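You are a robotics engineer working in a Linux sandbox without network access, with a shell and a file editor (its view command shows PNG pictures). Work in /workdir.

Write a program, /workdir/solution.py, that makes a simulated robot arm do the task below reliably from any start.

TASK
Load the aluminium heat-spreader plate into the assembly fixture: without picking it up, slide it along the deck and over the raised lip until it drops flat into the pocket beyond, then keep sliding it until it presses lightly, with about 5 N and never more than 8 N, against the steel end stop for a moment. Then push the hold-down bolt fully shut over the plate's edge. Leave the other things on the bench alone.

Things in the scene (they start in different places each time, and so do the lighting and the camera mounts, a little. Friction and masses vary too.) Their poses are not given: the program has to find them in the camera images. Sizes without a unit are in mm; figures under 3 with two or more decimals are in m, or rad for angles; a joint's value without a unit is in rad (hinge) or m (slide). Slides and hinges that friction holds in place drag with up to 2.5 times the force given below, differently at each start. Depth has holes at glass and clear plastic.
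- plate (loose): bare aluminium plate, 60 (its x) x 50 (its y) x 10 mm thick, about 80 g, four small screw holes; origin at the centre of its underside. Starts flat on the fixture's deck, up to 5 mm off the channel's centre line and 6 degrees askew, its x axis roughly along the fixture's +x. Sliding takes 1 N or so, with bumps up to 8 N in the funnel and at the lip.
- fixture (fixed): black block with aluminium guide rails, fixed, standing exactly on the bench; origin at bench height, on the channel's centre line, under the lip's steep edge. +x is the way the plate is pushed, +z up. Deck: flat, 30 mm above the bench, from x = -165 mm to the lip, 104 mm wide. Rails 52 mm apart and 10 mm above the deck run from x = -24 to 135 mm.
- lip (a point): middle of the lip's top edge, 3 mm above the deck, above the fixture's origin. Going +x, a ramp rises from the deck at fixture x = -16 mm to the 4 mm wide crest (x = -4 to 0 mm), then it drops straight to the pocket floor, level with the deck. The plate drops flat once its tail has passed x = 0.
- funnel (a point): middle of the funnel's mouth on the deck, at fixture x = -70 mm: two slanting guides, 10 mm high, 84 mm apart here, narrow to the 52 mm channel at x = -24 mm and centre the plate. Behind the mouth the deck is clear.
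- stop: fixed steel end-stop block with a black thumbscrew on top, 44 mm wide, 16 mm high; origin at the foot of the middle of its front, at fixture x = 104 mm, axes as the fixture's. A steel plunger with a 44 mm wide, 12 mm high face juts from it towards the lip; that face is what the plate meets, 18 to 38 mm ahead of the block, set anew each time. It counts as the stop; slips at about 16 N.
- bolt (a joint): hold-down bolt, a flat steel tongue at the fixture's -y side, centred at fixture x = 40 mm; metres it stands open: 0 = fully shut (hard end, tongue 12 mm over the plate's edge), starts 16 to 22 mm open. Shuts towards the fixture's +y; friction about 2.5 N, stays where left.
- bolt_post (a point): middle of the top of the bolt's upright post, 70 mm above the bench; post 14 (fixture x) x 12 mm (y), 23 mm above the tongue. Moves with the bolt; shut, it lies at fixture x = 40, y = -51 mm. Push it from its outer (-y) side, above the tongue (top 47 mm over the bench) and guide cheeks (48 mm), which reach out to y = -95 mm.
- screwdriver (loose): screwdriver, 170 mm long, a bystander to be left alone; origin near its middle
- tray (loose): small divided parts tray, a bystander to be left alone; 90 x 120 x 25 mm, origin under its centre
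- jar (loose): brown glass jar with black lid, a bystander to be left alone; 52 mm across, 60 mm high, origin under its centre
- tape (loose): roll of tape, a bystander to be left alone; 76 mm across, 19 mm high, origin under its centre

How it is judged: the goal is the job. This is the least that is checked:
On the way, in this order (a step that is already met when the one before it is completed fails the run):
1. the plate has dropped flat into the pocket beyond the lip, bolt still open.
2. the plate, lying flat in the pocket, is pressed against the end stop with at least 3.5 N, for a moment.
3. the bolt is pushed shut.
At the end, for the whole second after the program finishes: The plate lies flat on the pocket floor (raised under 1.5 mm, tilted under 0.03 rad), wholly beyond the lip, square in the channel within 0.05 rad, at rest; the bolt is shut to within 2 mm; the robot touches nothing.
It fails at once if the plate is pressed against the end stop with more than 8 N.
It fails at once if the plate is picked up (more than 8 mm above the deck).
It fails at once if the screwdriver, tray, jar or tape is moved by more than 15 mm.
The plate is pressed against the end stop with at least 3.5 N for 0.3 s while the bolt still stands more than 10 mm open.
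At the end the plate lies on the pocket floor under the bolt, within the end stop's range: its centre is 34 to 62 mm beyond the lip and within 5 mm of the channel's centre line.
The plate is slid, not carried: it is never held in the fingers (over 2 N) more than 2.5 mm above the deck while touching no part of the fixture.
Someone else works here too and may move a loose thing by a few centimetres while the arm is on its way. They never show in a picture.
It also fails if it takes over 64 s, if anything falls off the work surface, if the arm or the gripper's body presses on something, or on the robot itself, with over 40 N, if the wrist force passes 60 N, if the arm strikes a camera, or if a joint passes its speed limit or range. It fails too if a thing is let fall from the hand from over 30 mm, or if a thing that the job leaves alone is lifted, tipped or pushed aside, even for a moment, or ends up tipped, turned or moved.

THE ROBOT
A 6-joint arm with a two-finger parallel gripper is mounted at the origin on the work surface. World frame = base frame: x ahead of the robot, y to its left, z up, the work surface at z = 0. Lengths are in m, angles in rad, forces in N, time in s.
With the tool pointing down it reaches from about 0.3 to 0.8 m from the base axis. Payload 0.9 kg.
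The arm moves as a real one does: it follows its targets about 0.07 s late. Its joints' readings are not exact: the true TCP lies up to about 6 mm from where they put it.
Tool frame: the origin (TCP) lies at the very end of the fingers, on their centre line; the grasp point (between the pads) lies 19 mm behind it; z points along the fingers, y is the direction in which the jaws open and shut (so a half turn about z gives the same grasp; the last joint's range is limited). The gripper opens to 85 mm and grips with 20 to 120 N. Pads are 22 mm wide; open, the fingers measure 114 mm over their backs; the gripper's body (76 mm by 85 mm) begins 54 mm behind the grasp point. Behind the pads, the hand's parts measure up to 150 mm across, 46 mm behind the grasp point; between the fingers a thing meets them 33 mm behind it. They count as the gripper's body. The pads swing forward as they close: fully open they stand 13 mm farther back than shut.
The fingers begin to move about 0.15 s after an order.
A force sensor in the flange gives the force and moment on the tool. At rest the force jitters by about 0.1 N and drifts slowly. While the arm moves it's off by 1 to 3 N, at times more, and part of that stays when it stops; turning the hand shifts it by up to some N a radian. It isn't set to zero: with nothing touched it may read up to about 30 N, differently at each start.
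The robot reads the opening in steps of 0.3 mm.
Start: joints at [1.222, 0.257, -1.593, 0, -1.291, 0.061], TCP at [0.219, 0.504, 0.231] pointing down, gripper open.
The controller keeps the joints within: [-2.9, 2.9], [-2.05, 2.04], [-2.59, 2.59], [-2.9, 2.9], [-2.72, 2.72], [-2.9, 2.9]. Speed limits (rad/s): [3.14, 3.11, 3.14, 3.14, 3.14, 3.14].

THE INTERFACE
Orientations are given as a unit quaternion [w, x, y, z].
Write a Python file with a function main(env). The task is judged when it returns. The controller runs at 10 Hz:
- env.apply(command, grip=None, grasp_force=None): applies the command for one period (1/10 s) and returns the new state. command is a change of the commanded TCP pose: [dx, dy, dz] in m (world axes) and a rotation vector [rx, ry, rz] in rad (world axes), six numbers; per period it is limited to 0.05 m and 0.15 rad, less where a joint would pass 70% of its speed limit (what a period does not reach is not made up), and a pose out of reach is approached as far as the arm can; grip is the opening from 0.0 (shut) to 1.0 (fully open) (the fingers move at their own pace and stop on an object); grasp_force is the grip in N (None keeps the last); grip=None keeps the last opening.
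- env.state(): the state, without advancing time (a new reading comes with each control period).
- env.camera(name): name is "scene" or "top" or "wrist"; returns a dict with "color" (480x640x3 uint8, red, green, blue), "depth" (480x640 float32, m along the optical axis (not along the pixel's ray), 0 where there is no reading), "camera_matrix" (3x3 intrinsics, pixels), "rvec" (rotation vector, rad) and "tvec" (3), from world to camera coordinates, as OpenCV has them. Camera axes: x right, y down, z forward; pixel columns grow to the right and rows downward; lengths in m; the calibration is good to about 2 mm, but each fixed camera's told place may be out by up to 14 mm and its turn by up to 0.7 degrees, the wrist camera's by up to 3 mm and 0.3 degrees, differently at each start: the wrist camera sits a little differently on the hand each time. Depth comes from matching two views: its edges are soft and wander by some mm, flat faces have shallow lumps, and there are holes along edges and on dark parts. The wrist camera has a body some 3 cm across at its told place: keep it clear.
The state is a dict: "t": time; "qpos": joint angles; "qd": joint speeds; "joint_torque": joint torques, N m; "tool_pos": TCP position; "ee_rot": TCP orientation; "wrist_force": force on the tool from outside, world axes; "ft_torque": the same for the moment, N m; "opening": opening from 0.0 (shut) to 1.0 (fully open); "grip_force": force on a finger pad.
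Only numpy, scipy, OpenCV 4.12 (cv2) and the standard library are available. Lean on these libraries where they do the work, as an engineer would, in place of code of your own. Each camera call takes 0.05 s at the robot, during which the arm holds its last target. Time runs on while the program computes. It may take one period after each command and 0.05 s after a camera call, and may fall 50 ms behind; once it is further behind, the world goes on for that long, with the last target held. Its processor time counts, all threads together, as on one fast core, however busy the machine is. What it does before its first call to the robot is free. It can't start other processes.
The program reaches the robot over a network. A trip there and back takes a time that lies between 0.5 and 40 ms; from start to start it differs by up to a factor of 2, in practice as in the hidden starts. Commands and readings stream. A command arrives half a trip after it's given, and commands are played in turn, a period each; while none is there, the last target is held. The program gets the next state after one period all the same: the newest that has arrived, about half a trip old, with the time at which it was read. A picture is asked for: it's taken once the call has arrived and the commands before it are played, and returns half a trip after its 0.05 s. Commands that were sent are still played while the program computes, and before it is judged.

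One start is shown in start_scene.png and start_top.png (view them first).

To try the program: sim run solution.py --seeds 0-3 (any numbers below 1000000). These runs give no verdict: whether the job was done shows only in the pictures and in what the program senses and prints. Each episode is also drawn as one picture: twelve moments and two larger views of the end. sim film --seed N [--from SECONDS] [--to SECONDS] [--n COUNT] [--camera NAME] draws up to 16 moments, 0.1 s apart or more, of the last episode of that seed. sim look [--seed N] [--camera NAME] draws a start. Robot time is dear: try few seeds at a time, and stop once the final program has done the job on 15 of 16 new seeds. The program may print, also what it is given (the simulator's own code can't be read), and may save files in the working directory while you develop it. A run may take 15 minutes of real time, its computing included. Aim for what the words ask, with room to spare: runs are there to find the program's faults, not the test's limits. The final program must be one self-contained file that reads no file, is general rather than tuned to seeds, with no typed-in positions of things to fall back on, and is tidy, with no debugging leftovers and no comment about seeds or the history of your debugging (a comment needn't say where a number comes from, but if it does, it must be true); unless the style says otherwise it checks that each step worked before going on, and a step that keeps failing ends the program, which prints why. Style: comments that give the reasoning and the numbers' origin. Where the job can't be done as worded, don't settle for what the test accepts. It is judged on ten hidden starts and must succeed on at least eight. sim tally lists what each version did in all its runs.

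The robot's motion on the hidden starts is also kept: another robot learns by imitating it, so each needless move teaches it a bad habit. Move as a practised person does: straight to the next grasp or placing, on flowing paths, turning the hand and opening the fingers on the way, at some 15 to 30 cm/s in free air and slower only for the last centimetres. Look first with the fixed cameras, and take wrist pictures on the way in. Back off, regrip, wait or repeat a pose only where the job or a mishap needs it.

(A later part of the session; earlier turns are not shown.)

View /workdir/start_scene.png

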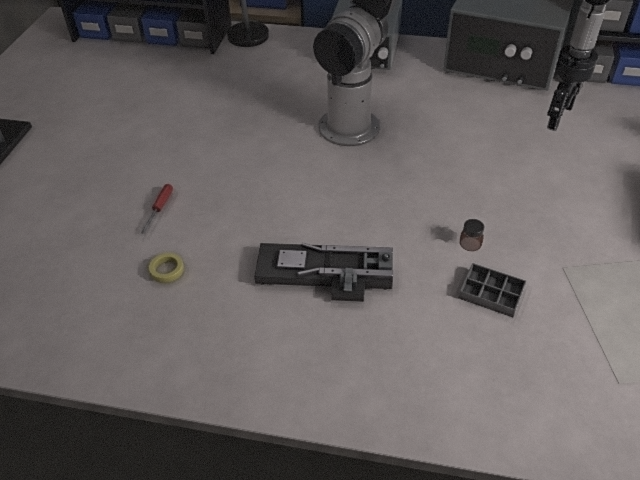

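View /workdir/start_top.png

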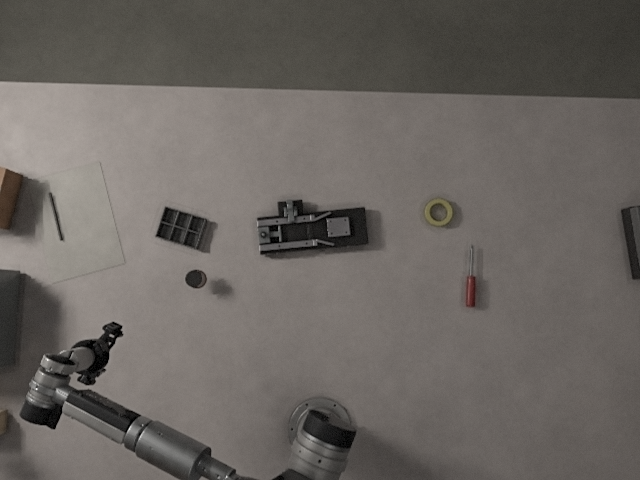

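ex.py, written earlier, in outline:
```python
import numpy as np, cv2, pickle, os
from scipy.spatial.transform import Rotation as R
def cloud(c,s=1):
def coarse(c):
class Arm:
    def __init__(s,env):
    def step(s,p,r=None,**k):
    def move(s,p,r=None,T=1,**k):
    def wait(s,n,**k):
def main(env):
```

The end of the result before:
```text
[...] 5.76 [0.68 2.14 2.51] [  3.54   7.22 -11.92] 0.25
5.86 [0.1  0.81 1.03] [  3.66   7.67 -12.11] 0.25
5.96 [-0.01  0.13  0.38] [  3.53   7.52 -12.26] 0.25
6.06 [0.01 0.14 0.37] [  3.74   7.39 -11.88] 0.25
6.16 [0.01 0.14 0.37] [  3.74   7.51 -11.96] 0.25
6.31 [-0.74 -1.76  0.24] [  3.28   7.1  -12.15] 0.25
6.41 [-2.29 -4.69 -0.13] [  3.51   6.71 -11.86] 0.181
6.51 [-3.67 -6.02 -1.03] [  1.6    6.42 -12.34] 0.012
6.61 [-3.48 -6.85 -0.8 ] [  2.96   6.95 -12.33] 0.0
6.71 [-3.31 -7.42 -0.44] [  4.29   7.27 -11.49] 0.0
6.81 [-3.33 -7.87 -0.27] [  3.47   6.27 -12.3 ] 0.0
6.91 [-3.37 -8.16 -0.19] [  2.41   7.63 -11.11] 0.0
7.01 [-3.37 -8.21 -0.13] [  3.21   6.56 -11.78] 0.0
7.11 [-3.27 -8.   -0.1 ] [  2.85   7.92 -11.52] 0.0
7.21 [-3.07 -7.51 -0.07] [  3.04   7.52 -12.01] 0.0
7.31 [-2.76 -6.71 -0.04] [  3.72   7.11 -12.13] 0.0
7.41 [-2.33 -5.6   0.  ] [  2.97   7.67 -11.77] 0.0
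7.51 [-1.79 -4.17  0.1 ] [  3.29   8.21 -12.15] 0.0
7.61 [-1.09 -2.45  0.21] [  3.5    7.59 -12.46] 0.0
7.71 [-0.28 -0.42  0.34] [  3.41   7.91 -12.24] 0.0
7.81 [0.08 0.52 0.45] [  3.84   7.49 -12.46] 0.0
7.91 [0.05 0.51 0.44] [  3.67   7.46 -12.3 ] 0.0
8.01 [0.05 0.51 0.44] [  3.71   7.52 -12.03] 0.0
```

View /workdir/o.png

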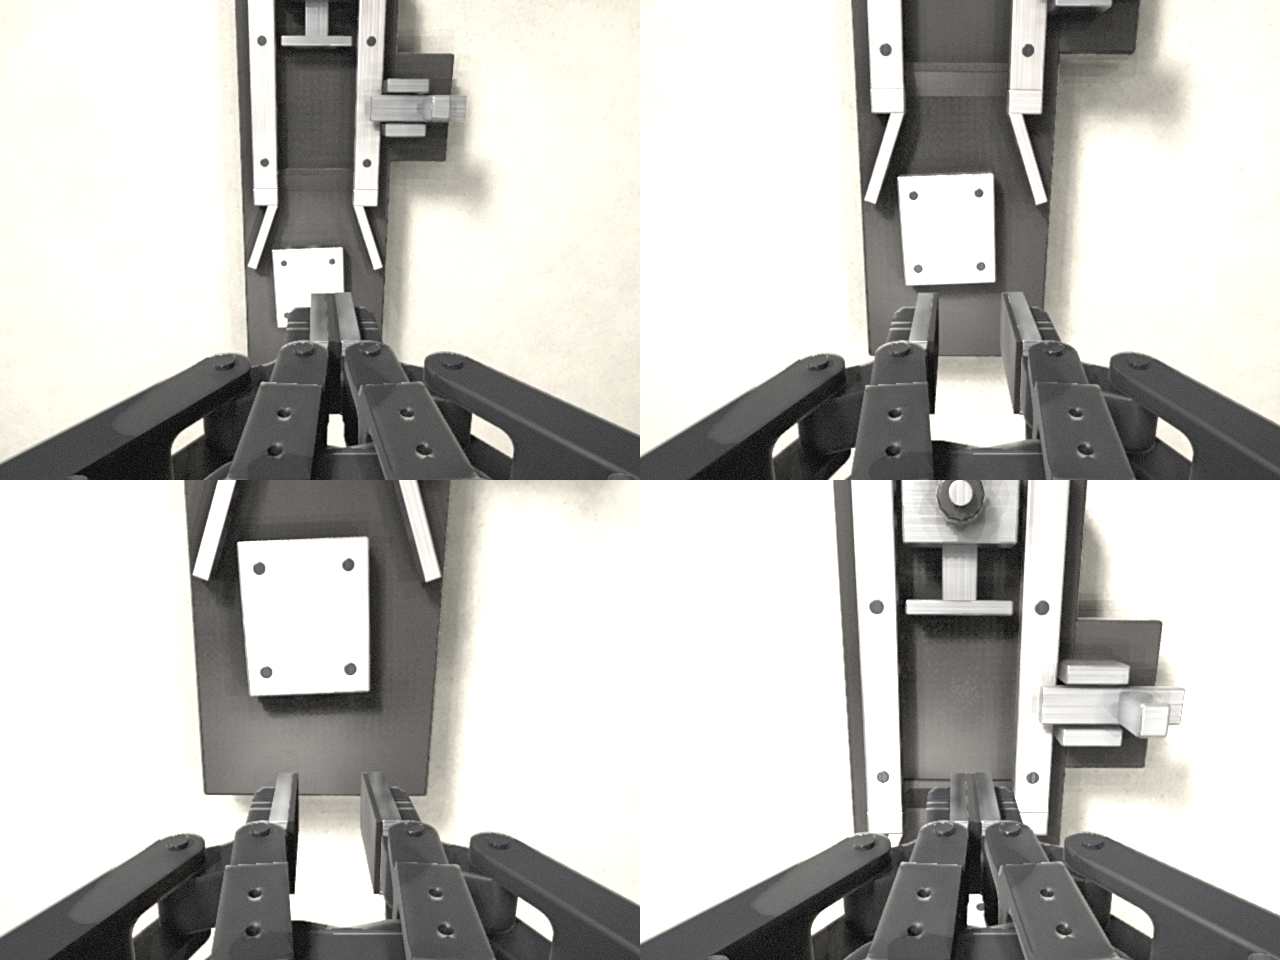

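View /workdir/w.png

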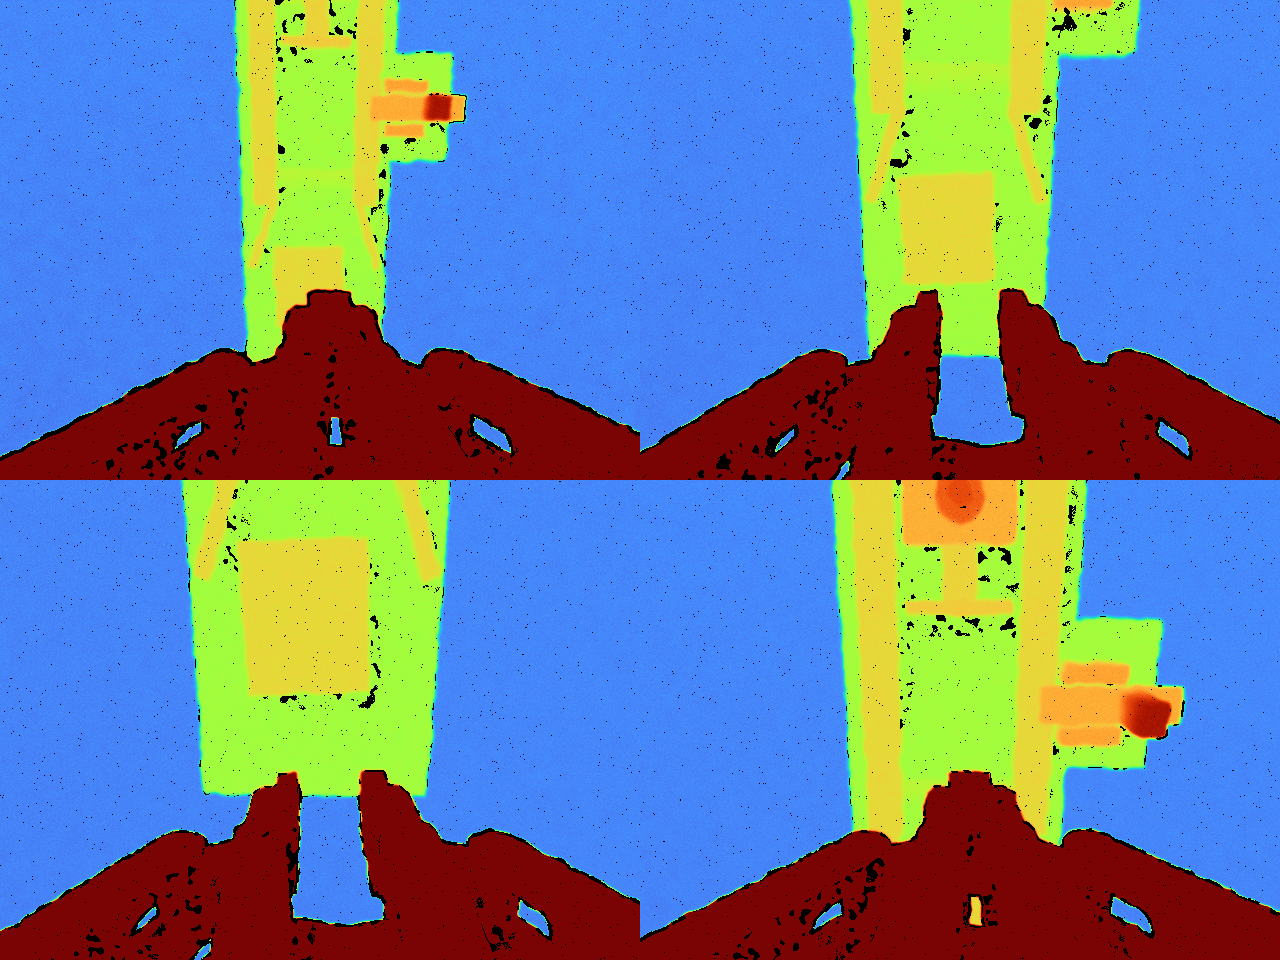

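```bash
cd /workdir; cat > v2.py <<'E'
import pickle,cv2,numpy as np
from ex import *
np.set_printoptions(precision=2,suppress=True,linewidth=170)
ims=[];fi=[]
for e in (0,1):
  D=pickle.load(open(f'data/e{e}.pkl','rb'));Rz=R.from_euler('z',D['a']);o=np.r_[D['o'],0]
  for j,(c,s) in enumerate(D['w']):
    P=cloud(c);ok=c['depth']>0;F=(P-o)@Rz.as_matrix()*1e3
    out=[]
    for z0 in(0,30,40):
        w=ok&(abs(F[...,2]-z0)<5)&(abs(F[...,1])<150)
        for _ in range(4):
            Q=F[w];p=np.linalg.lstsq(np.c_[Q[:,:2]-[-50,0],np.ones(len(Q))],Q[:,2],rcond=None)[0]
            r=F[...,2]-(F[...,:2]-[-50,0])@p[:2]-p[2];w&=abs(r)<1.5
        out+=[p[0]*1e3,p[1]*1e3,p[2],r[w].std()]
    print(e,j,np.array(out))
    Rt=R.from_quat(s['ee_rot'],scalar_first=True).as_matrix();T=(P-s['tool_pos'])@Rt*1e3
    if j in(0,1):
        w=ok&(T[...,2]<15)&(T[...,2]>-45)&(abs(T[...,1])<40);Q=T[w]
        for ax in(0,1):
            im=np.full((480,480,3),255,'u1')
            for g in range(0,481,80):im[g%480]=200;im[:,g%480]=200
            u=np.clip((Q[:,ax]*8+240).astype(int),0,479);v=np.clip((Q[:,2]*8+400).astype(int),0,479);im[v,u]=0;fi.append(im)
    if e==0:
        X,Y=np.meshgrid(np.arange(-180,160,.25),np.arange(60,-110,-.25))
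        if j==1:continue
        Pw=np.stack([X,Y,np.full_like(X,out[-2])],-1)/1e3@Rz.as_matrix().T+o
        uv=(Pw@R.from_rotvec(c['rvec']).as_matrix().T+c['tvec'])@c['camera_matrix'].T
        im=cv2.remap(c['color'][...,::-1],(uv[...,0]/uv[...,2]).astype('f4'),(uv[...,1]/uv[...,2]).astype('f4'),1)
        ims.append(im)
cv2.imwrite('o.png',np.vstack(ims));cv2.imwrite('w.png',np.vstack([np.hstack(fi[:4]),np.hstack(fi[4:])]))
E
python v2.py
```

View /workdir/o.png

View /workdir/w.png

```text
0 0 [ 0.73 -0.31  4.42  0.43  0.82 -0.07 34.41  0.44 -3.89 16.06 38.2   0.67]
0 1 [ 0.44 -0.43  4.48  0.41  0.23 -0.03 34.48  0.41 -6.84 19.13 37.92  0.65]
0 2 [ 0.25 -0.54  4.49  0.4   0.06 -0.76 34.5   0.39 27.49 17.62 39.1   0.55]
0 3 [ 0.54 -0.2   4.51  0.36 -0.06  0.25 34.56  0.38  4.16 17.07 37.57  0.68]
1 0 [-0.28 -1.34  4.49  0.45 -0.15 -0.59 34.48  0.43 11.58 17.18 37.32  0.64]
1 1 [-0.59 -1.42  4.5   0.43 -0.45 -0.68 34.52  0.39  2.3  18.73 37.57  0.59]
1 2 [-0.93 -1.51  4.47  0.42 -0.36 -1.34 34.51  0.38  2.67 12.83 37.36  0.49]
1 3 [-0.14 -1.62  4.5   0.44 -0.49 -0.51 34.53  0.41 19.06 30.66 37.57  0.7 ]
```

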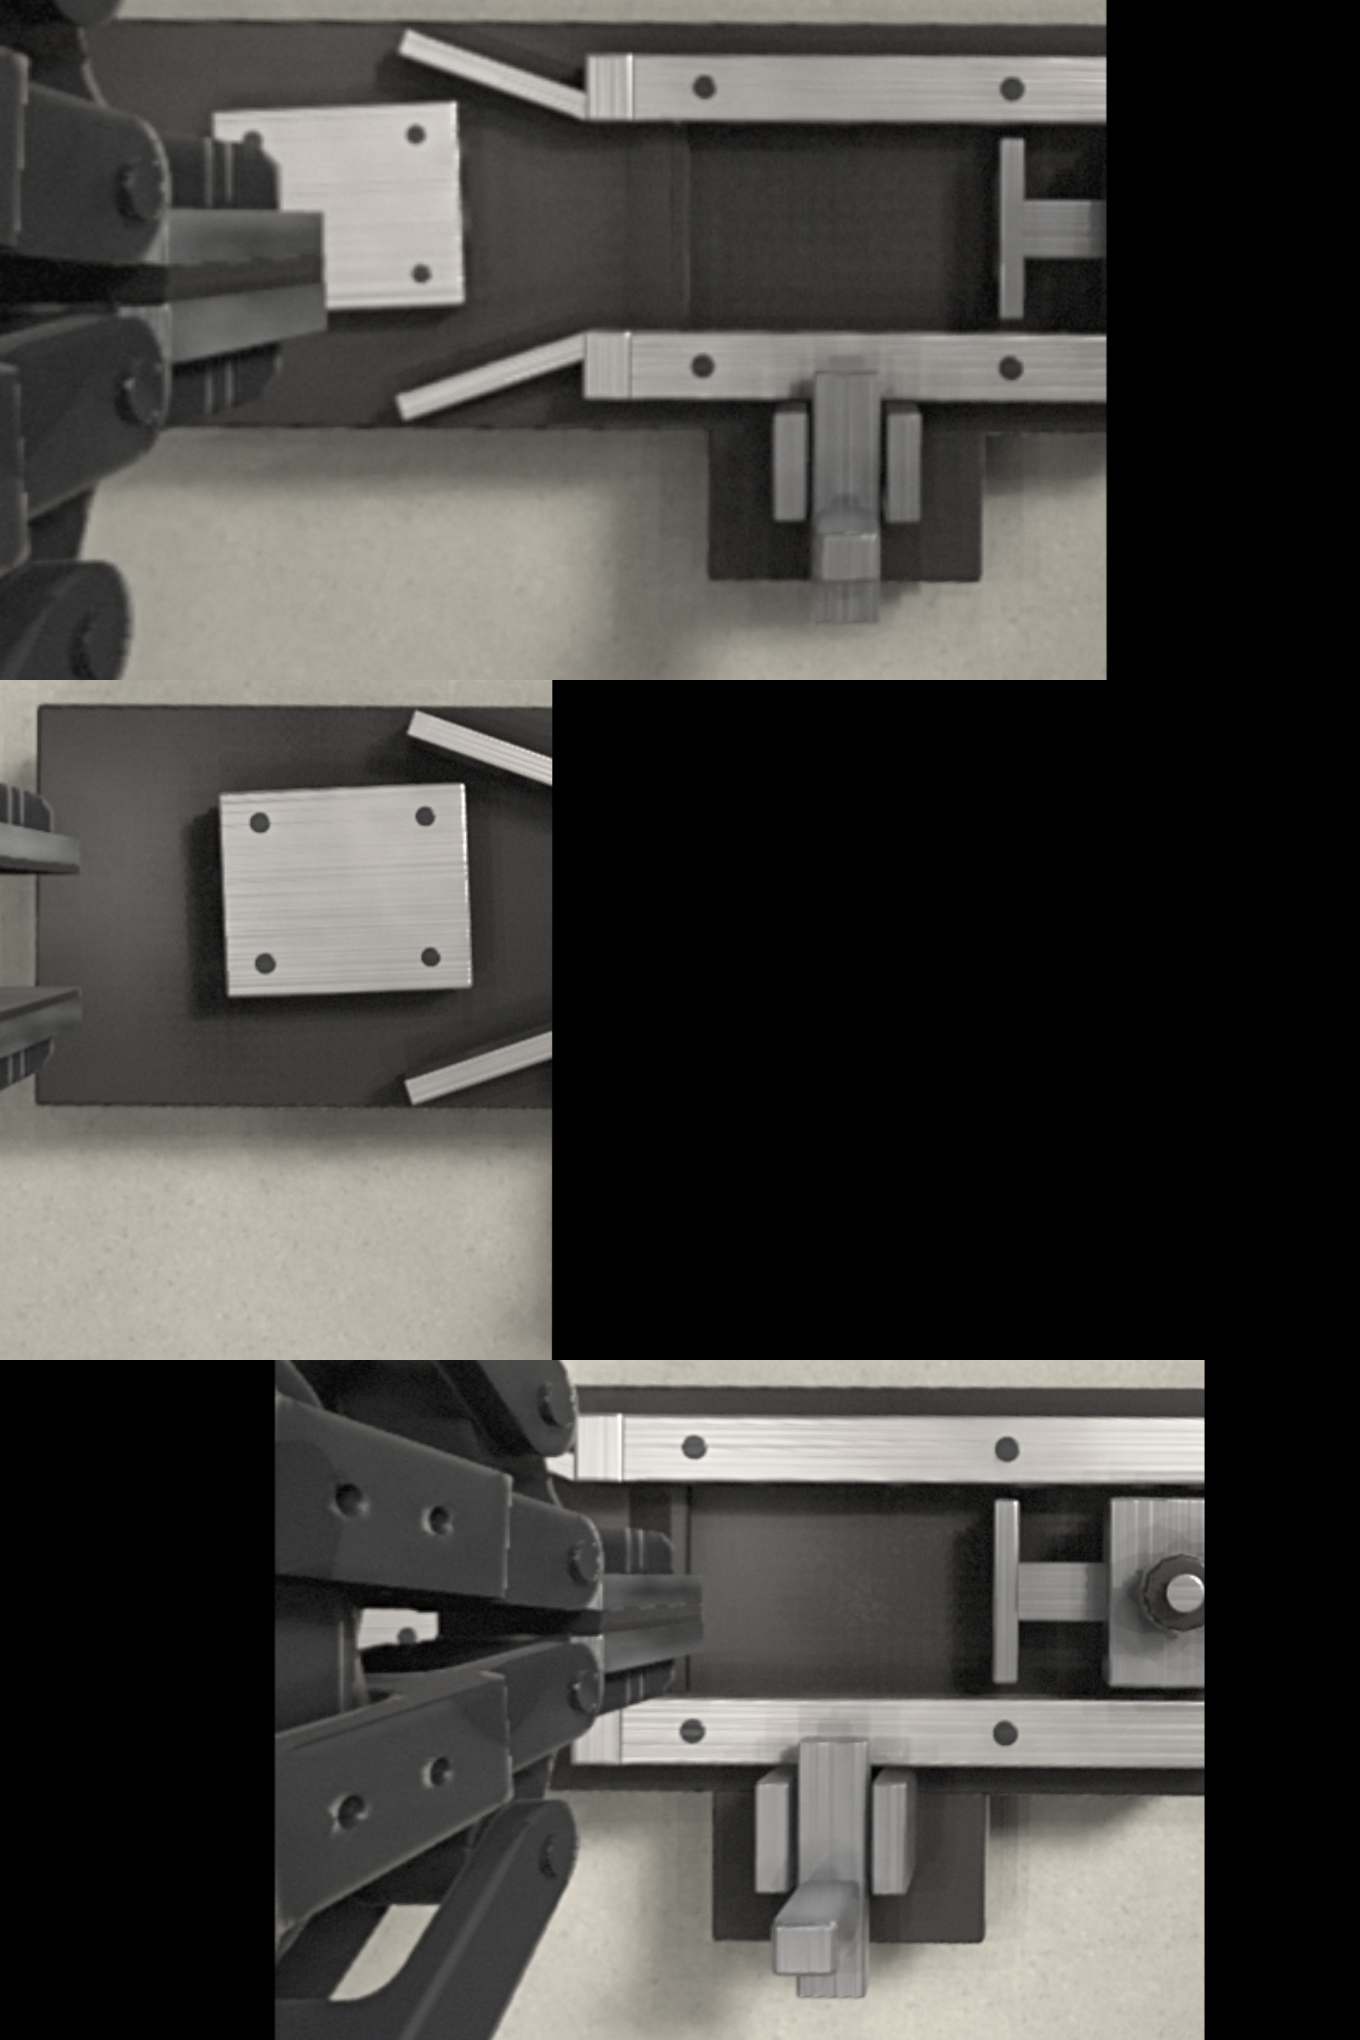

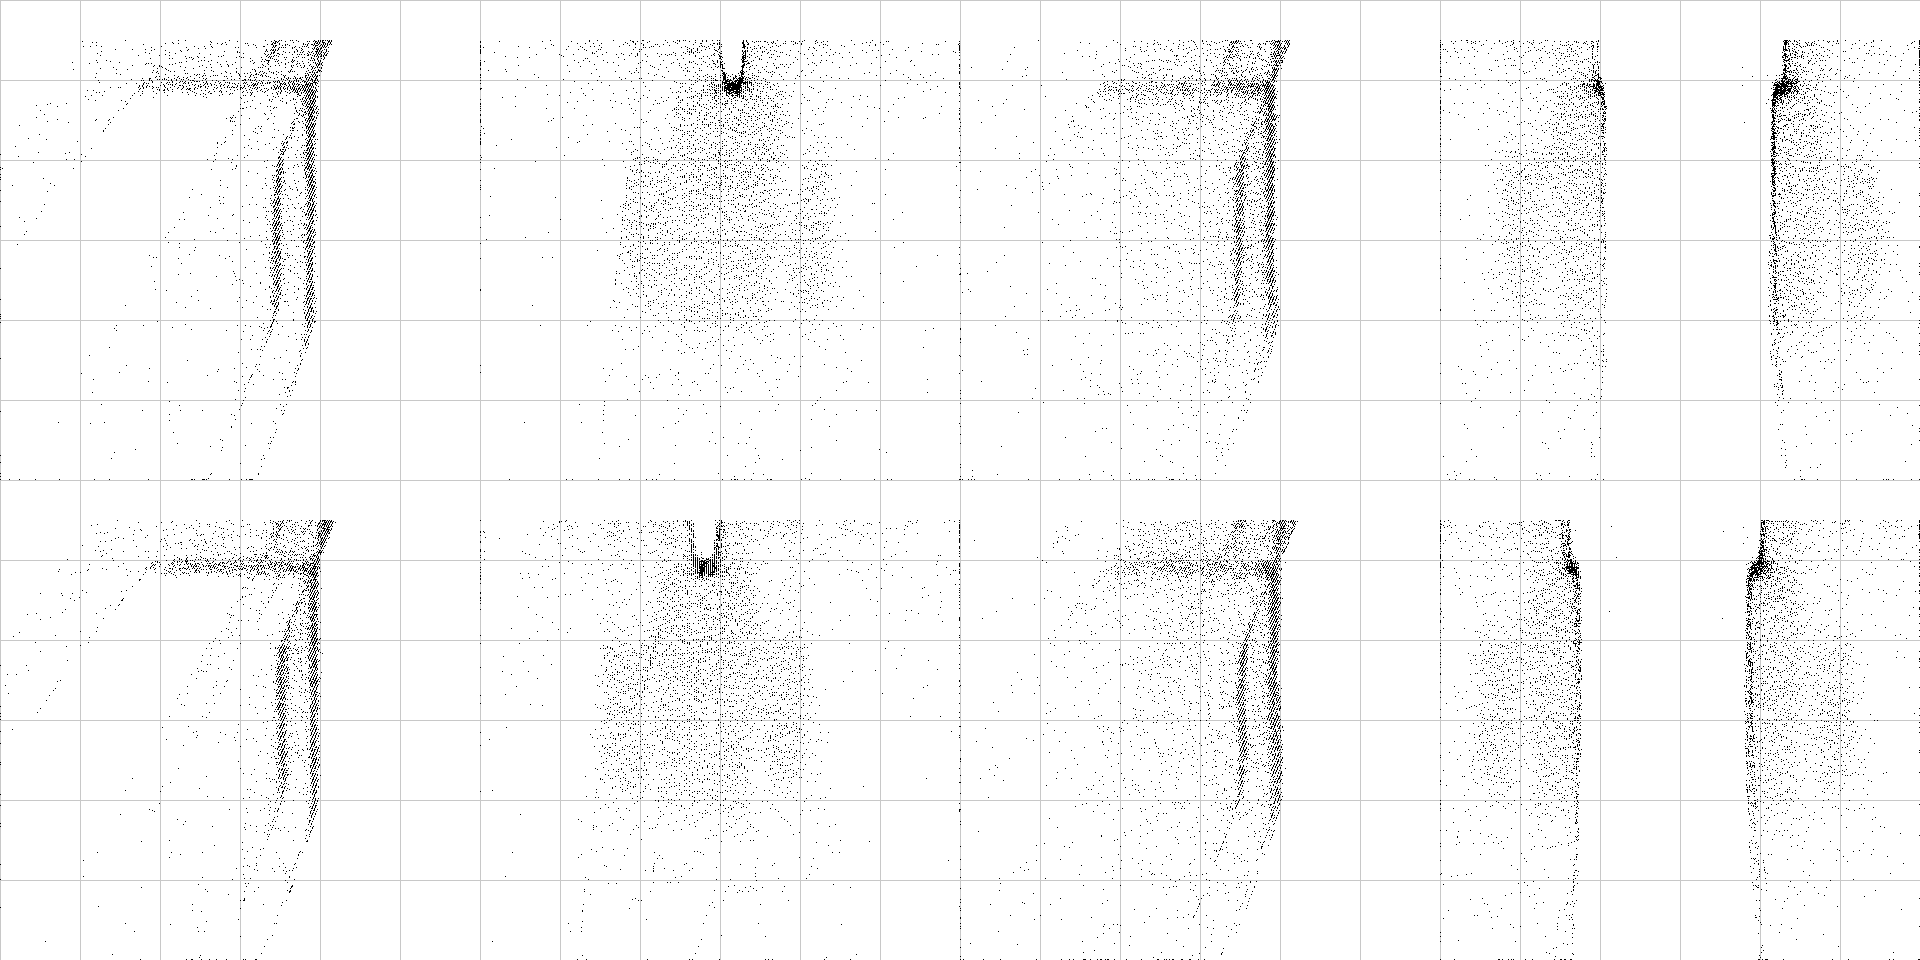

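```bash
cd /workdir; cat > v3.py <<'E'
import pickle,cv2,numpy as np
from ex import *
import matplotlib
E
python v3.py; cat > v3.py <<'E'
import pickle,cv2,numpy as np
from ex import *
np.set_printoptions(precision=2,suppress=True,linewidth=170)
ims=[]
for e in (0,1):
  D=pickle.load(open(f'data/e{e}.pkl','rb'));Rz=R.from_euler('z',D['a']);o=np.r_[D['o'],0]
  for j,(c,s) in enumerate(D['w']):
    P=cloud(c);ok=c['depth']>0;F=(P-o)@Rz.as_matrix()*1e3
    out=[];zb=np.median(F[ok&(F[...,2]<20)][:,2])
    for z0 in(0,30,40):
        w0=ok&(abs(F[...,2]-z0-zb)<4)&(abs(F[...,1])<150);w=w0
        for _ in range(4):
            Q=F[w];p=np.linalg.lstsq(np.c_[Q[:,:2]-[-50,0],np.ones(len(Q))],Q[:,2],rcond=None)[0]
            r=F[...,2]-(F[...,:2]-[-50,0])@p[:2]-p[2];w=w0&(abs(r)<1.5)
        out+=[p[0]*1e3,p[1]*1e3,p[2],r[w].std()]
    Rt=R.from_quat(s['ee_rot'],scalar_first=True).as_matrix();T=((P-s['tool_pos'])@Rt*1e3)[ok]
    led=T[(abs(T[:,2]+38.5)<4)&(abs(T[:,0]+2)<6)&(abs(T[:,1])<30)]
    fr=T[(abs(T[:,2]+22)<10)&(abs(T[:,0]-10)<5)&(abs(T[:,1])<30)]
    print(e,j,np.array(out),len(led),np.median(led,0),np.percentile(fr[:,0],[50,60,75]),np.percentile(fr[:,1],[5,95]).mean())
    if j!=2:
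        Q=F[ok];i=np.floor(Q[:,0]+190).astype(int);k=np.floor(70-Q[:,1]).astype(int);w=(i>=0)&(i<340)&(k>=0)&(k<190)&(Q[:,2]<82)
        n=np.bincount(k[w]*340+i[w],minlength=340*190);H=(np.bincount(k[w]*340+i[w],Q[w,2]-zb,340*190)/np.maximum(n,1)).reshape(190,340)
        im=cv2.applyColorMap(np.clip((H-15)/40*255,0,255).astype('u1'),cv2.COLORMAP_TURBO);im[n.reshape(190,340)==0]=255
        ims.append(cv2.resize(im,None,fx=3,fy=3,interpolation=0))
cv2.imwrite('o.png',np.hstack([np.vstack(ims[:3]),np.vstack(ims[3:])]))
E
python v3.py
```

View /workdir/o.png

```text
0 0 [ 2.8  -0.99  5.07  0.67  3.44 -0.58 35.13  0.69  4.1  -2.1  44.85  0.7 ] 444 [ -1.05   1.89 -39.55] [8.68 8.77 8.94] 0.9046961020607651
0 1 [ 2.08 -1.21  5.14  0.64  2.79 -0.54 35.25  0.66  2.38 -2.02 45.01  0.65] 612 [ -1.51  11.76 -38.87] [8.52 8.69 8.88] 0.15251621862462628
0 2 [ 1.52 -1.45  5.12  0.62  2.24 -1.81 35.24  0.62  0.75 -1.09 45.    0.63] 564 [ -0.87  12.06 -38.9 ] [8.4  8.55 8.81] 1.0820679482512023
0 3 [ 3.14 -0.7   5.03  0.62  3.28  0.41 35.13  0.64  3.61 -1.6  44.92  0.66] 459 [ -0.96   1.73 -39.42] [8.66 8.78 8.93] 1.0391165497726615
1 0 [-0.12 -4.9   5.36  0.67  0.15 -3.33 35.44  0.69  0.73 -4.7  45.08  0.71] 529 [ -1.32  -1.71 -39.31] [8.86 9.08 9.28] -1.5928600548002576
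1 1 [-0.78 -4.87  5.29  0.64 -0.5  -3.97 35.34  0.66 -0.88 -4.24 45.07  0.65] 647 [ -1.74   8.71 -39.13] [8.79 9.03 9.33] -1.7778830032720627
1 2 [-1.48 -4.85  5.17  0.62 -0.32 -4.98 35.27  0.63 -1.77 -4.   44.98  0.63] 721 [ -1.76   8.77 -39.  ] [8.81 9.06 9.32] -1.8206988519422165
1 3 [ 0.37 -4.85  5.13  0.63  1.24 -4.2  35.11  0.64  0.35 -5.49 44.97  0.66] 486 [ -0.82  -1.73 -39.34] [8.91 9.11 9.33] -1.6724639229358411
Traceback (most recent call last):
  File "/workdir/v3.py", line 3, in <module>
    import matplotlib
ModuleNotFoundError: No module named 'matplotlib'
```

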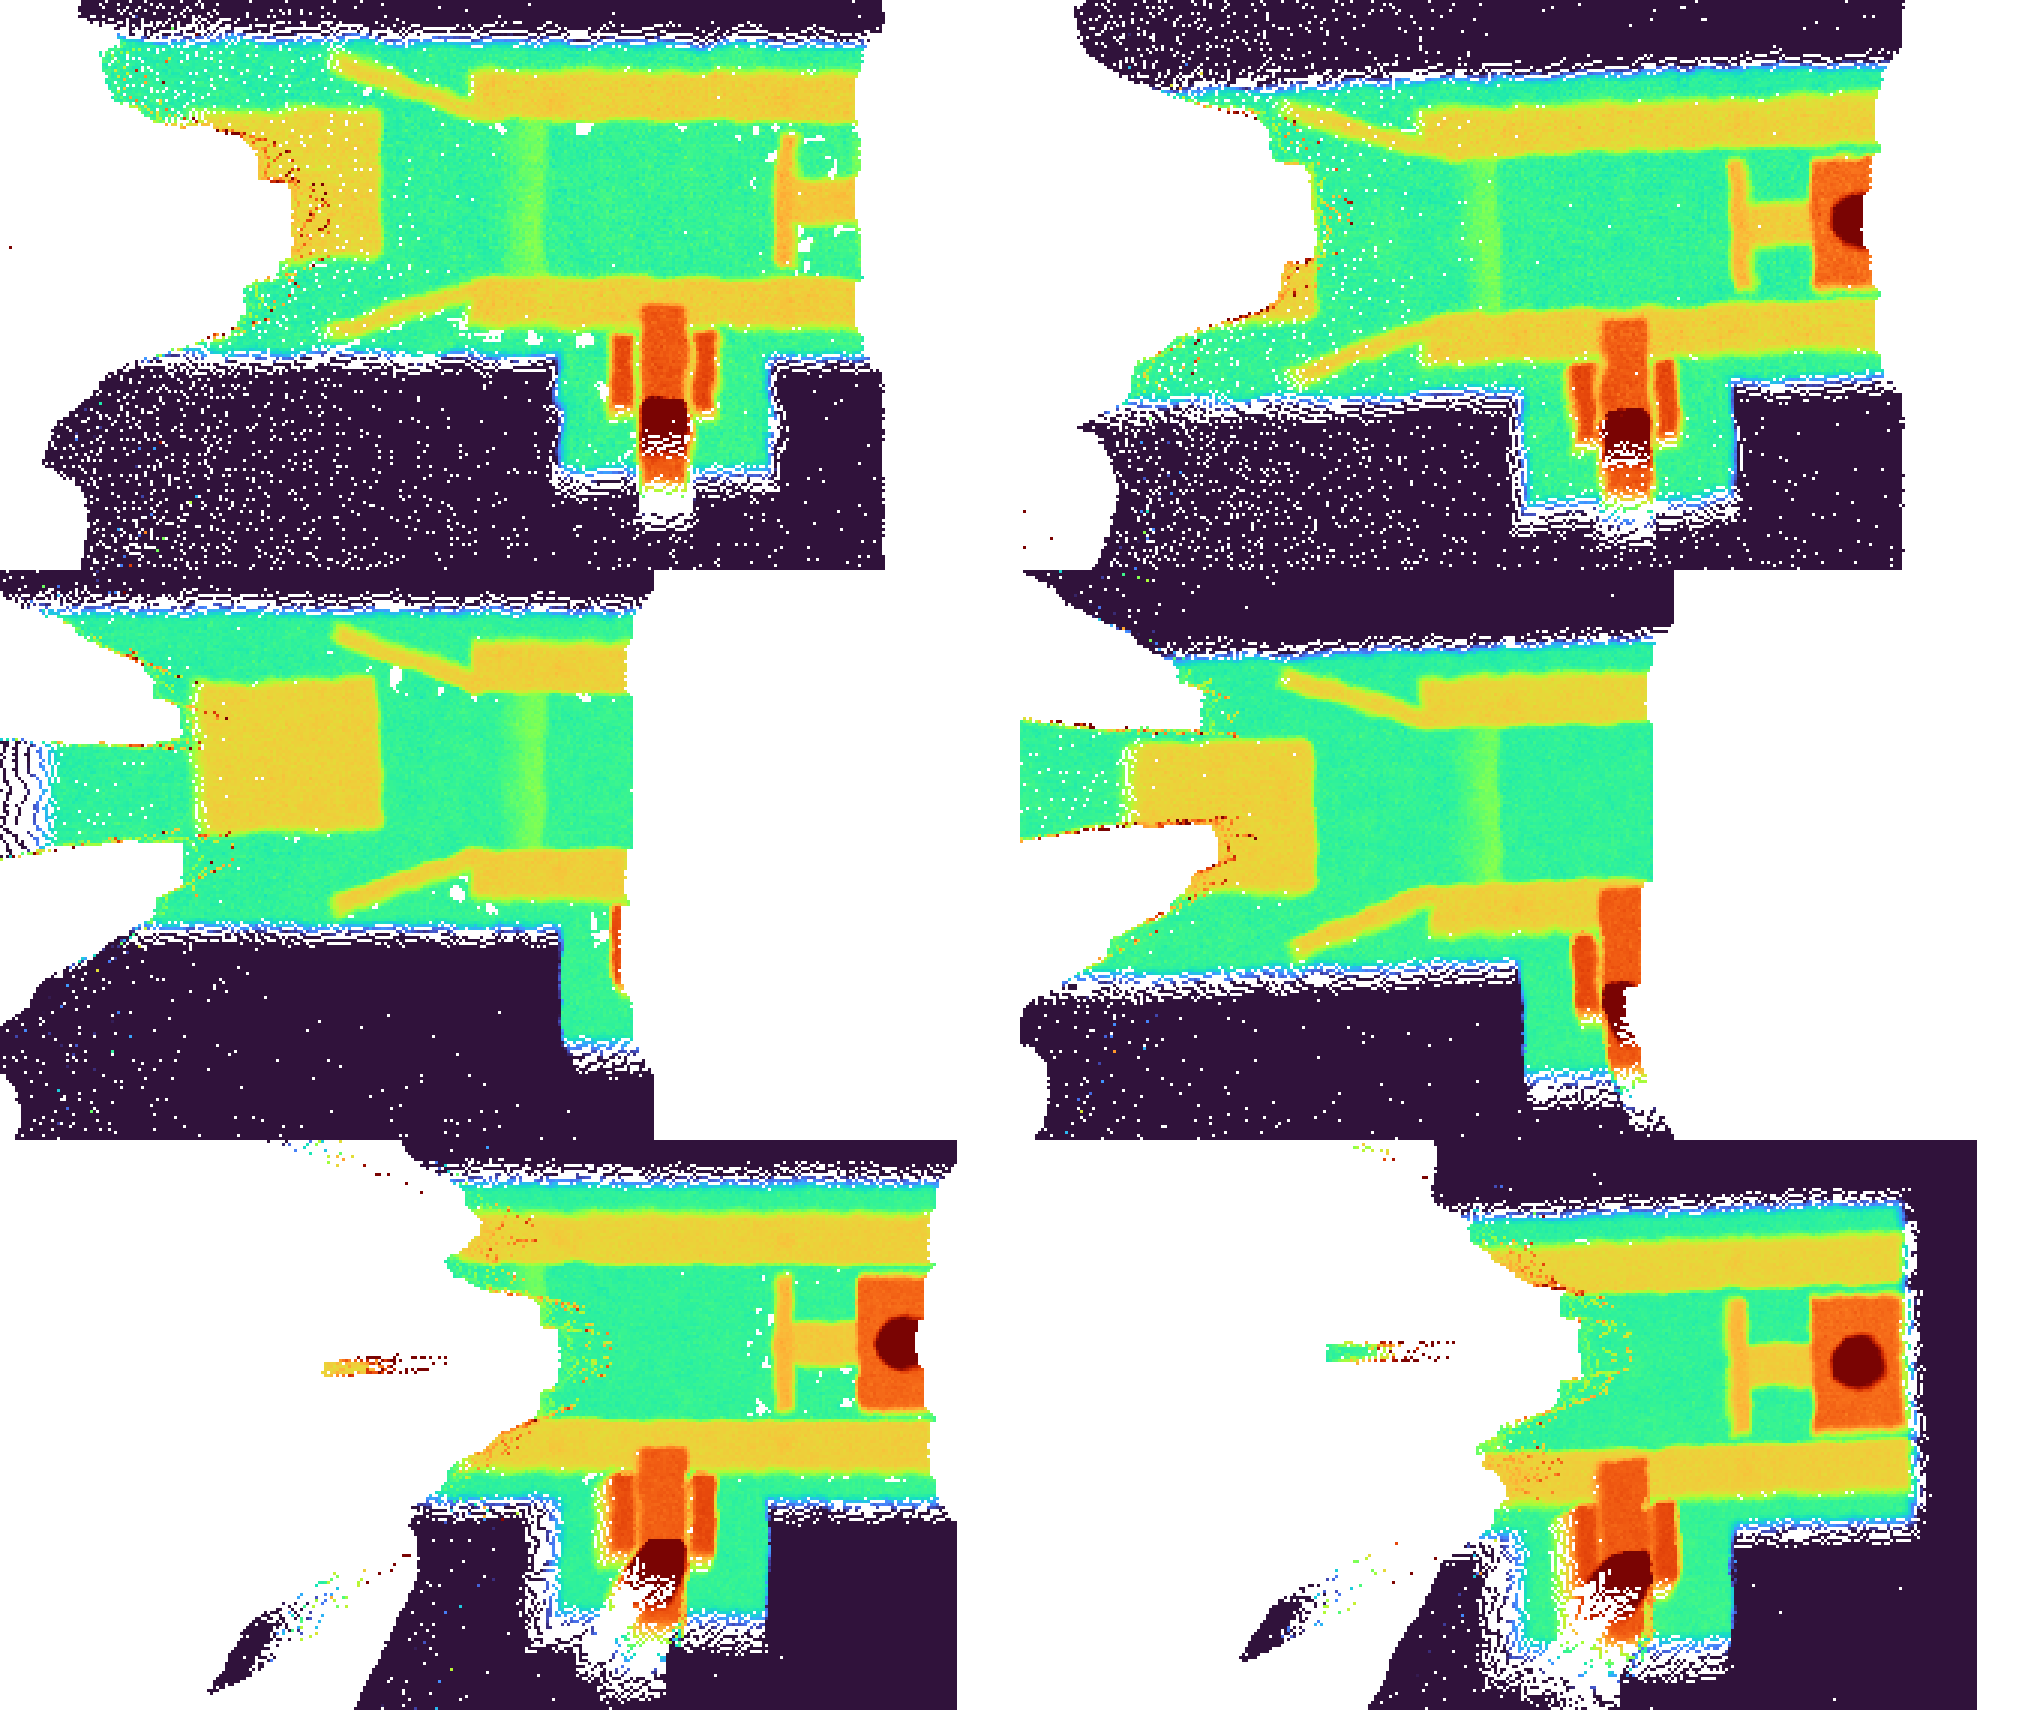

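```bash
cd /workdir; cat > base.py <<'E'
import cv2
import numpy as np
from scipy.interpolate import CubicSpline
from scipy.ndimage import map_coordinates
from scipy.optimize import least_squares
from scipy.spatial.transform import Rotation

cv2.setNumThreads(1)  # all threads' time is charged, so more of them gain nothing

PERIOD = 0.1  # s, the controller's

# Fixture and plate, in the fixture's frame, from the task description.
DECK_Z = 30.0
LIP_Z = 33.0
PLATE_TOP_Z = 40.0
PLATE_LENGTH, PLATE_WIDTH = 60.0, 50.0
THROAT_X = -24.0  # where the funnel ends and the rails begin
NEAREST_STOP_X = 66.0  # block at 104, plunger out by 38 at most
POST_X, POST_SHUT_Y, POST_TOP_Z = 40.0, -51.0, 70.0
POST_HALF_Y = 6.0
BOLT_WIDEST = 22.0

# Hand.
PAD_HALF_WIDTH = 11.0  # pads are 22 wide, and their narrow side does the pushing
PAD_LENGTH = 37.5
PUSH_OPENING = 0.2


class Failure(Exception):
    """A step did not work; the message says why."""


class Frame:
    """A rigid frame: its origin and rotation in its parent's coordinates."""

    def __init__(self, origin=(0, 0, 0), rotation=Rotation.identity()):
        self.origin = np.asarray(origin, float)
        self.rotation = rotation

    @classmethod
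    def planar(cls, x, y, yaw):
        return cls((x, y, 0), Rotation.from_rotvec([0, 0, yaw]))

    def to_parent(self, points):
        return np.asarray(points) @ self.rotation.as_matrix().T + self.origin

    def to_local(self, points):
        return (np.asarray(points) - self.origin) @ self.rotation.as_matrix()

    def inverse(self):
        return Frame(self.to_local((0, 0, 0)), self.rotation.inv())

    def __mul__(self, child):
        return Frame(self.to_parent(child.origin), self.rotation * child.rotation)

    @property
    def yaw(self):
        ahead = self.rotation.apply([1, 0, 0])
        return np.arctan2(ahead[1], ahead[0])


class Grid:
    """A raster over a rectangle of the x-y plane; columns run along x, rows along y."""

    def __init__(self, x_range, y_range, cell):
        self.corner = np.array([x_range[0], y_range[0]], float)
        self.cell = cell
        self.shape = (round((y_range[1] - y_range[0]) / cell), round((x_range[1] - x_range[0]) / cell))

    def to_cells(self, xy):
        return (np.asarray(xy) - self.corner) / self.cell - 0.5

    def to_xy(self, cells):
        return (np.asarray(cells) + 0.5) * self.cell + self.corner

    def centres(self):
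        rows, cols = np.indices(self.shape)
        return self.to_xy(np.stack([cols, rows], -1))

    def heights(self, points):
        """Mean z of the points in each cell (0 if there are none) and the mask of filled cells."""
        col, row = np.rint(self.to_cells(points[:, :2])).astype(int).T
        inside = (col >= 0) & (col < self.shape[1]) & (row >= 0) & (row < self.shape[0])
        index, size = row[inside] * self.shape[1] + col[inside], self.shape[0] * self.shape[1]
        count = np.bincount(index, minlength=size).reshape(self.shape)
        total = np.bincount(index, points[inside, 2], size).reshape(self.shape)
        return (total / np.maximum(count, 1)).astype(np.float32), count > 0

    def sample(self, image, xy):
        return map_coordinates(image, self.to_cells(xy).T[::-1], order=1, mode="nearest")


def fixture_model(grid):
    """Height map of the fixture's unmoving parts. Sizes that the description leaves out
    (widths of rails and guides, the bolt's base and cheeks) were read off wrist pictures."""
    x, y = np.moveaxis(grid.centres(), -1, 0)
    guide_y = np.interp(x, [-70, THROAT_X], [42, 26])
    parts = [
        (DECK_Z, (x > -165) & (x < 135) & (abs(y) < 52)),
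        (DECK_Z, (abs(x - POST_X) < 35) & (y < 0) & (y > -92)),  # the bolt's base
        (np.interp(x, [-16, -4], [DECK_Z, LIP_Z]), (x > -16) & (x < 0) & (abs(y) < 26)),
        (40, (x > THROAT_X) & (x < 135) & (abs(y) > 26) & (abs(y) < 42)),  # rails
        (40, (x > -70) & (x < THROAT_X) & (abs(y) > guide_y) & (abs(y) < guide_y + 6.5)),
        (46, (x > 104) & (x < 134) & (abs(y) < 22)),  # stop block
        (48, (abs(abs(x - POST_X) - 14) < 4) & (y < -45) & (y > -71)),  # cheeks
        (47, (abs(x - POST_X) < 8) & (y < -35) & (y > -92)),  # tongue, where it always is
    ]
    model = np.zeros(grid.shape, np.float32)
    for height, where in parts:
        model = np.where(where, height, model)
    return model.astype(np.float32)


MODEL_GRID = Grid((-240, 200), (-160, 120), 1.0)
MODEL = fixture_model(MODEL_GRID)
SHARP_MODEL = cv2.GaussianBlur(MODEL, (0, 0), 1.0)  # about as soft as the wrist camera's depth
SOFT_MODEL = cv2.GaussianBlur(MODEL, (0, 0), 4.0)  # about as soft as the fixed cameras'


def camera_frame(picture):
    """The camera's told pose in the world."""
    return Frame(1000 * np.ravel(picture["tvec"]), Rotation.from_rotvec(np.ravel(picture["rvec"]))).inverse()


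def point_cloud(picture, stride):
    """The picture's depth readings as points in the camera's frame."""
    depth, matrix = 1000 * picture["depth"][::stride, ::stride], picture["camera_matrix"]
    rows, cols = np.nonzero(depth)
    z = depth[rows, cols]
    return np.column_stack([(cols * stride - matrix[0, 2]) / matrix[0, 0] * z,
                            (rows * stride - matrix[1, 2]) / matrix[1, 1] * z, z])


def level(frame, points, bands):
    """Lift and tilt `frame` onto the bench; `bands` are the shrinking inlier limits of the fit."""
    local = frame.to_local(points[::5])
    local = local[abs(local[:, 2]) < bands[0]]
    if len(local) < 100:
        raise Failure("the bench is not seen at its height")
    design = np.column_stack([local[:, :2], np.ones(len(local))])
    plane = np.array([0, 0, np.median(local[:, 2])])
    for band in bands[1:]:
        near = abs(design @ plane - local[:, 2]) < band
        plane = np.linalg.lstsq(design[near], local[near, 2], rcond=None)[0]
    return frame * Frame((0, 0, plane[2]), Rotation.from_rotvec([plane[1], -plane[0], 0]))


def fit_fixture(frame, points, model, scale):
    """Slide and turn `frame` until the points' heights match the model.

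    Returns the new frame and the share of points within 2 * scale of the model. The Cauchy
    loss keeps what is not modelled (plate, plunger, post) from pulling on the fit."""
    local = frame.to_local(points)
    local = local[(abs(local[:, 0] + 15) < 175) & (abs(local[:, 1] + 20) < 90) & (local[:, 2] < 55)]
    if len(local) < 500:
        return frame, 0.0
    local = local[::len(local) // 5000 + 1]

    def misfit(pose):
        return MODEL_GRID.sample(model, Frame.planar(*pose).to_local(local)[:, :2]) - local[:, 2]

    fit = least_squares(misfit, np.zeros(3), loss="cauchy", f_scale=scale, x_scale=[1, 1, 0.01],
                        ftol=1e-4, max_nfev=15)
    return frame * Frame.planar(*fit.x), np.mean(abs(fit.fun) < 2 * scale)


def find_fixture(picture):
    """The fixture's rough frame, from a fixed camera."""
    points = camera_frame(picture).to_parent(point_cloud(picture, 1))
    reach = np.hypot(points[:, 0], points[:, 1])
    points = points[(points[:, 0] > 150) & (reach > 200) & (reach < 900)]
    bench = level(Frame(), points, (50, 15, 8))
    grid = Grid((150, 900), (-900, 900), 5.0)
    heights, _ = grid.heights(bench.to_local(points))
    raised = ((heights > DECK_Z / 2) & (heights < 80)).astype(np.uint8)
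    raised = cv2.morphologyEx(raised, cv2.MORPH_CLOSE, np.ones((3, 3)))
    fits = []
    for outline in cv2.findContours(raised, cv2.RETR_EXTERNAL, cv2.CHAIN_APPROX_SIMPLE)[0]:
        if not 0.6 < cv2.contourArea(outline) / np.count_nonzero(MODEL) * grid.cell ** 2 < 1.6:
            continue
        m = cv2.moments(outline)
        centre = grid.to_xy([m["m10"] / m["m00"], m["m01"] / m["m00"]])
        axis = 0.5 * np.arctan2(2 * m["mu11"], m["mu20"] - m["mu02"])
        for yaw in (axis, axis + np.pi):  # the bolt's base and the rails tell the two ends apart
            fits.append(fit_fixture(bench * Frame.planar(*centre, yaw), points, SOFT_MODEL, 4.0))
    frame, share = max(fits, key=lambda fit: fit[1], default=(None, 0.0))
    if share < 0.7:
        raise Failure("nothing shaped like the fixture is seen")
    # The bench is z = 0 by definition: any height or tilt seen here is the camera's error.
    return Frame.planar(*frame.origin[:2], frame.yaw)


def search_fixture(frame, points):
    """Shift `frame` to the best match within 40 mm, more than a fixed camera can be out."""
    grid = Grid((-200, 160), (-120, 80), 2.0)  # the model's area less 40 all round
    local = frame.to_local(points)
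    heights, seen = grid.heights(local[local[:, 2] < 55])
    model = cv2.resize(MODEL, None, fx=0.5, fy=0.5, interpolation=cv2.INTER_AREA)
    cost = cv2.matchTemplate(model, heights, cv2.TM_SQDIFF, mask=seen.astype(np.float32))
    shift = 40 - grid.cell * np.array(cv2.minMaxLoc(cost)[2])
    return frame * Frame.planar(*shift, 0)


def finger_offset(points):
    """Where the pads appear (points in the tool frame) less where they are: the camera's error."""
    x, y, z = points[(abs(points[:, 1]) < 30) & (abs(points[:, 2] + 28) < 18)].T
    ledge = (abs(z + PAD_LENGTH) < 5) & (abs(x + 2) < 6)
    side = (abs(z + 22) < 10) & (abs(x - PAD_HALF_WIDTH) < 6)
    if ledge.sum() < 40 or side.sum() < 40:
        raise Failure("the wrist camera does not see the finger pads")
    side_x = np.percentile(x[side], 65)
    side &= abs(x - side_x) < 1
    return np.array([side_x - PAD_HALF_WIDTH, np.percentile(y[side], [5, 95]).mean(),
                     np.median(z[ledge]) + PAD_LENGTH])


def find_plate(points):
    """The plate's frame within the fixture's, from points in the fixture's frame."""
    grid = Grid((-175, 100), (-60, 60), 1.0)
    heights, seen = grid.heights(points[points[:, 2] < 50])
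    fixed = MODEL_GRID.sample(SHARP_MODEL, grid.centres().reshape(-1, 2)).reshape(grid.shape) > LIP_Z + 0.5
    raised = ((heights > (DECK_Z + PLATE_TOP_Z) / 2) & ~fixed).astype(np.uint8)
    raised = cv2.morphologyEx(cv2.medianBlur(raised, 3), cv2.MORPH_OPEN, np.ones((7, 7)))
    outlines = cv2.findContours(raised, cv2.RETR_EXTERNAL, cv2.CHAIN_APPROX_NONE)[0]
    outline = max(outlines, key=cv2.contourArea, default=None)
    if outline is None or not 0.4 < cv2.contourArea(outline) / (PLATE_LENGTH * PLATE_WIDTH) < 1.2:
        raise Failure("the plate is not seen on the fixture")
    xy = grid.to_xy(outline[:, 0]).astype(np.float32)
    yaw = np.radians((cv2.minAreaRect(xy)[2] + 45) % 90 - 45)
    turned = Frame.planar(0, 0, yaw)
    along, across, _ = turned.to_local(np.column_stack([xy, np.zeros(len(xy))])).T
    # Go by the nose, since the fingers may hide the tail.
    nose = np.median(along[along > along.max() - 2.5]) + grid.cell / 2
    return turned * Frame.planar(nose - PLATE_LENGTH / 2, (across.min() + across.max()) / 2, 0)
E
cat > t1.py <<'E'
from base import *
import pickle,time
np.set_printoptions(precision=2,suppress=True,linewidth=170)
for k in range(6):
    d=pickle.load(open(f'data/g{k}.pkl','rb'))
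    for n in('top','scene'):
        t=time.process_time()
        try:f=find_fixture(d[n]);print(k,n,f.origin,np.degrees(f.yaw),time.process_time()-t)
        except Failure as e:print(k,n,e)
for e in (0,1):
  D=pickle.load(open(f'data/e{e}.pkl','rb'));f0=find_fixture(D['top']);print(f0.origin,np.degrees(f0.yaw))
  for c,s in D['w']:
    t=time.process_time()
    P=camera_frame(c).to_parent(point_cloud(c,2))
    off=finger_offset(Frame(s['tool_pos']*1e3,Rotation.from_quat(s['ee_rot'],scalar_first=True)).to_local(P))
    f=search_fixture(level(f0,P,(15,4,2)),P);t1=time.process_time()-t;f,sh=fit_fixture(f,P,SHARP_MODEL,2.);t2=time.process_time()-t
    try:p=find_plate(f.to_local(P));p=p.origin,np.degrees(p.yaw)
    except Failure as x:p=x
    print(off,f.origin,round(np.degrees(f.yaw),2),round(sh,2),p,np.array([t1,t2,time.process_time()-t])*1e3)
E
OMP_NUM_THREADS=1 OPENBLAS_NUM_THREADS=1 python t1.py
```

```text
0 top [484.88  -9.69   0.  ] 95.04282339062587 0.07741724999999999
0 scene [482.94  -3.77   0.  ] 93.99752416991608 0.05802168199999996
1 top [517.63  15.89   0.  ] 71.71071093278904 0.048407668999999987
1 scene [490.49  24.09   0.  ] 71.89569724113386 0.06097023300000004
2 top [548.76  11.93   0.  ] 67.10526990119519 0.05113628999999997
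2 scene [525.02  15.21   0.  ] 67.14594066226712 0.04962150899999995
3 top [516.76 125.53   0.  ] 111.91876906258996 0.04691336800000001
3 scene [534.83 103.78   0.  ] 111.1330674347108 0.04969634899999997
4 top [555.22  79.26   0.  ] 81.02162344865853 0.05660266199999997
4 scene [553.58  68.24   0.  ] 80.28650987917074 0.05011685899999996
5 top [560.3   47.18   0.  ] 69.59058740456723 0.04382952700000009
5 scene nothing shaped like the fixture is seen
[547.22  10.41   0.  ] 67.66897041597878
[-2.15  0.91 -1.9 ] [539.45  12.51   5.14] 67.6 0.87 the plate is not seen on the fixture [ 8.83 18.17 20.91]
[-2.22  1.27 -1.29] [541.36  11.97   5.21] 67.35 0.84 (array([-85.5,   5.5,   0. ]), np.float64(0.0)) [ 7.64 16.53 19.44]
[-2.38  1.3  -1.25] [540.85  11.1    5.18] 67.55 0.8 (array([-84.12,   4.15,   0.  ]), np.float64(2.202598094940186)) [ 7.04 19.13 22.  ]
[-2.19  0.96 -1.89] [540.87  10.82   5.14] 68.35 0.89 the plate is not seen on the fixture [ 6.67 14.75 17.5 ]
[521.61 119.58   0.  ] 110.57463062258897
[-1.84 -1.79 -1.73] [526.74 100.32   5.4 ] 110.48 0.92 the plate is not seen on the fixture [ 7.16 20.54 23.24]
[-1.9  -1.84 -1.51] [526.77 100.19   5.28] 110.84 0.87 (array([-92. ,  -0.5,   0. ]), np.float64(0.0)) [ 6.85 14.09 16.99]
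[-1.86 -2.02 -1.48] [527.83  97.34   5.18] 110.66 0.81 (array([-88.62,  -1.06,   0.  ]), np.float64(-1.3971786499023435)) [ 6.7  13.25 16.2 ]
[-1.82 -1.97 -1.87] [526.41 101.12   5.19] 110.2 0.89 the plate is not seen on the fixture [ 6.84 14.02 16.67]
```

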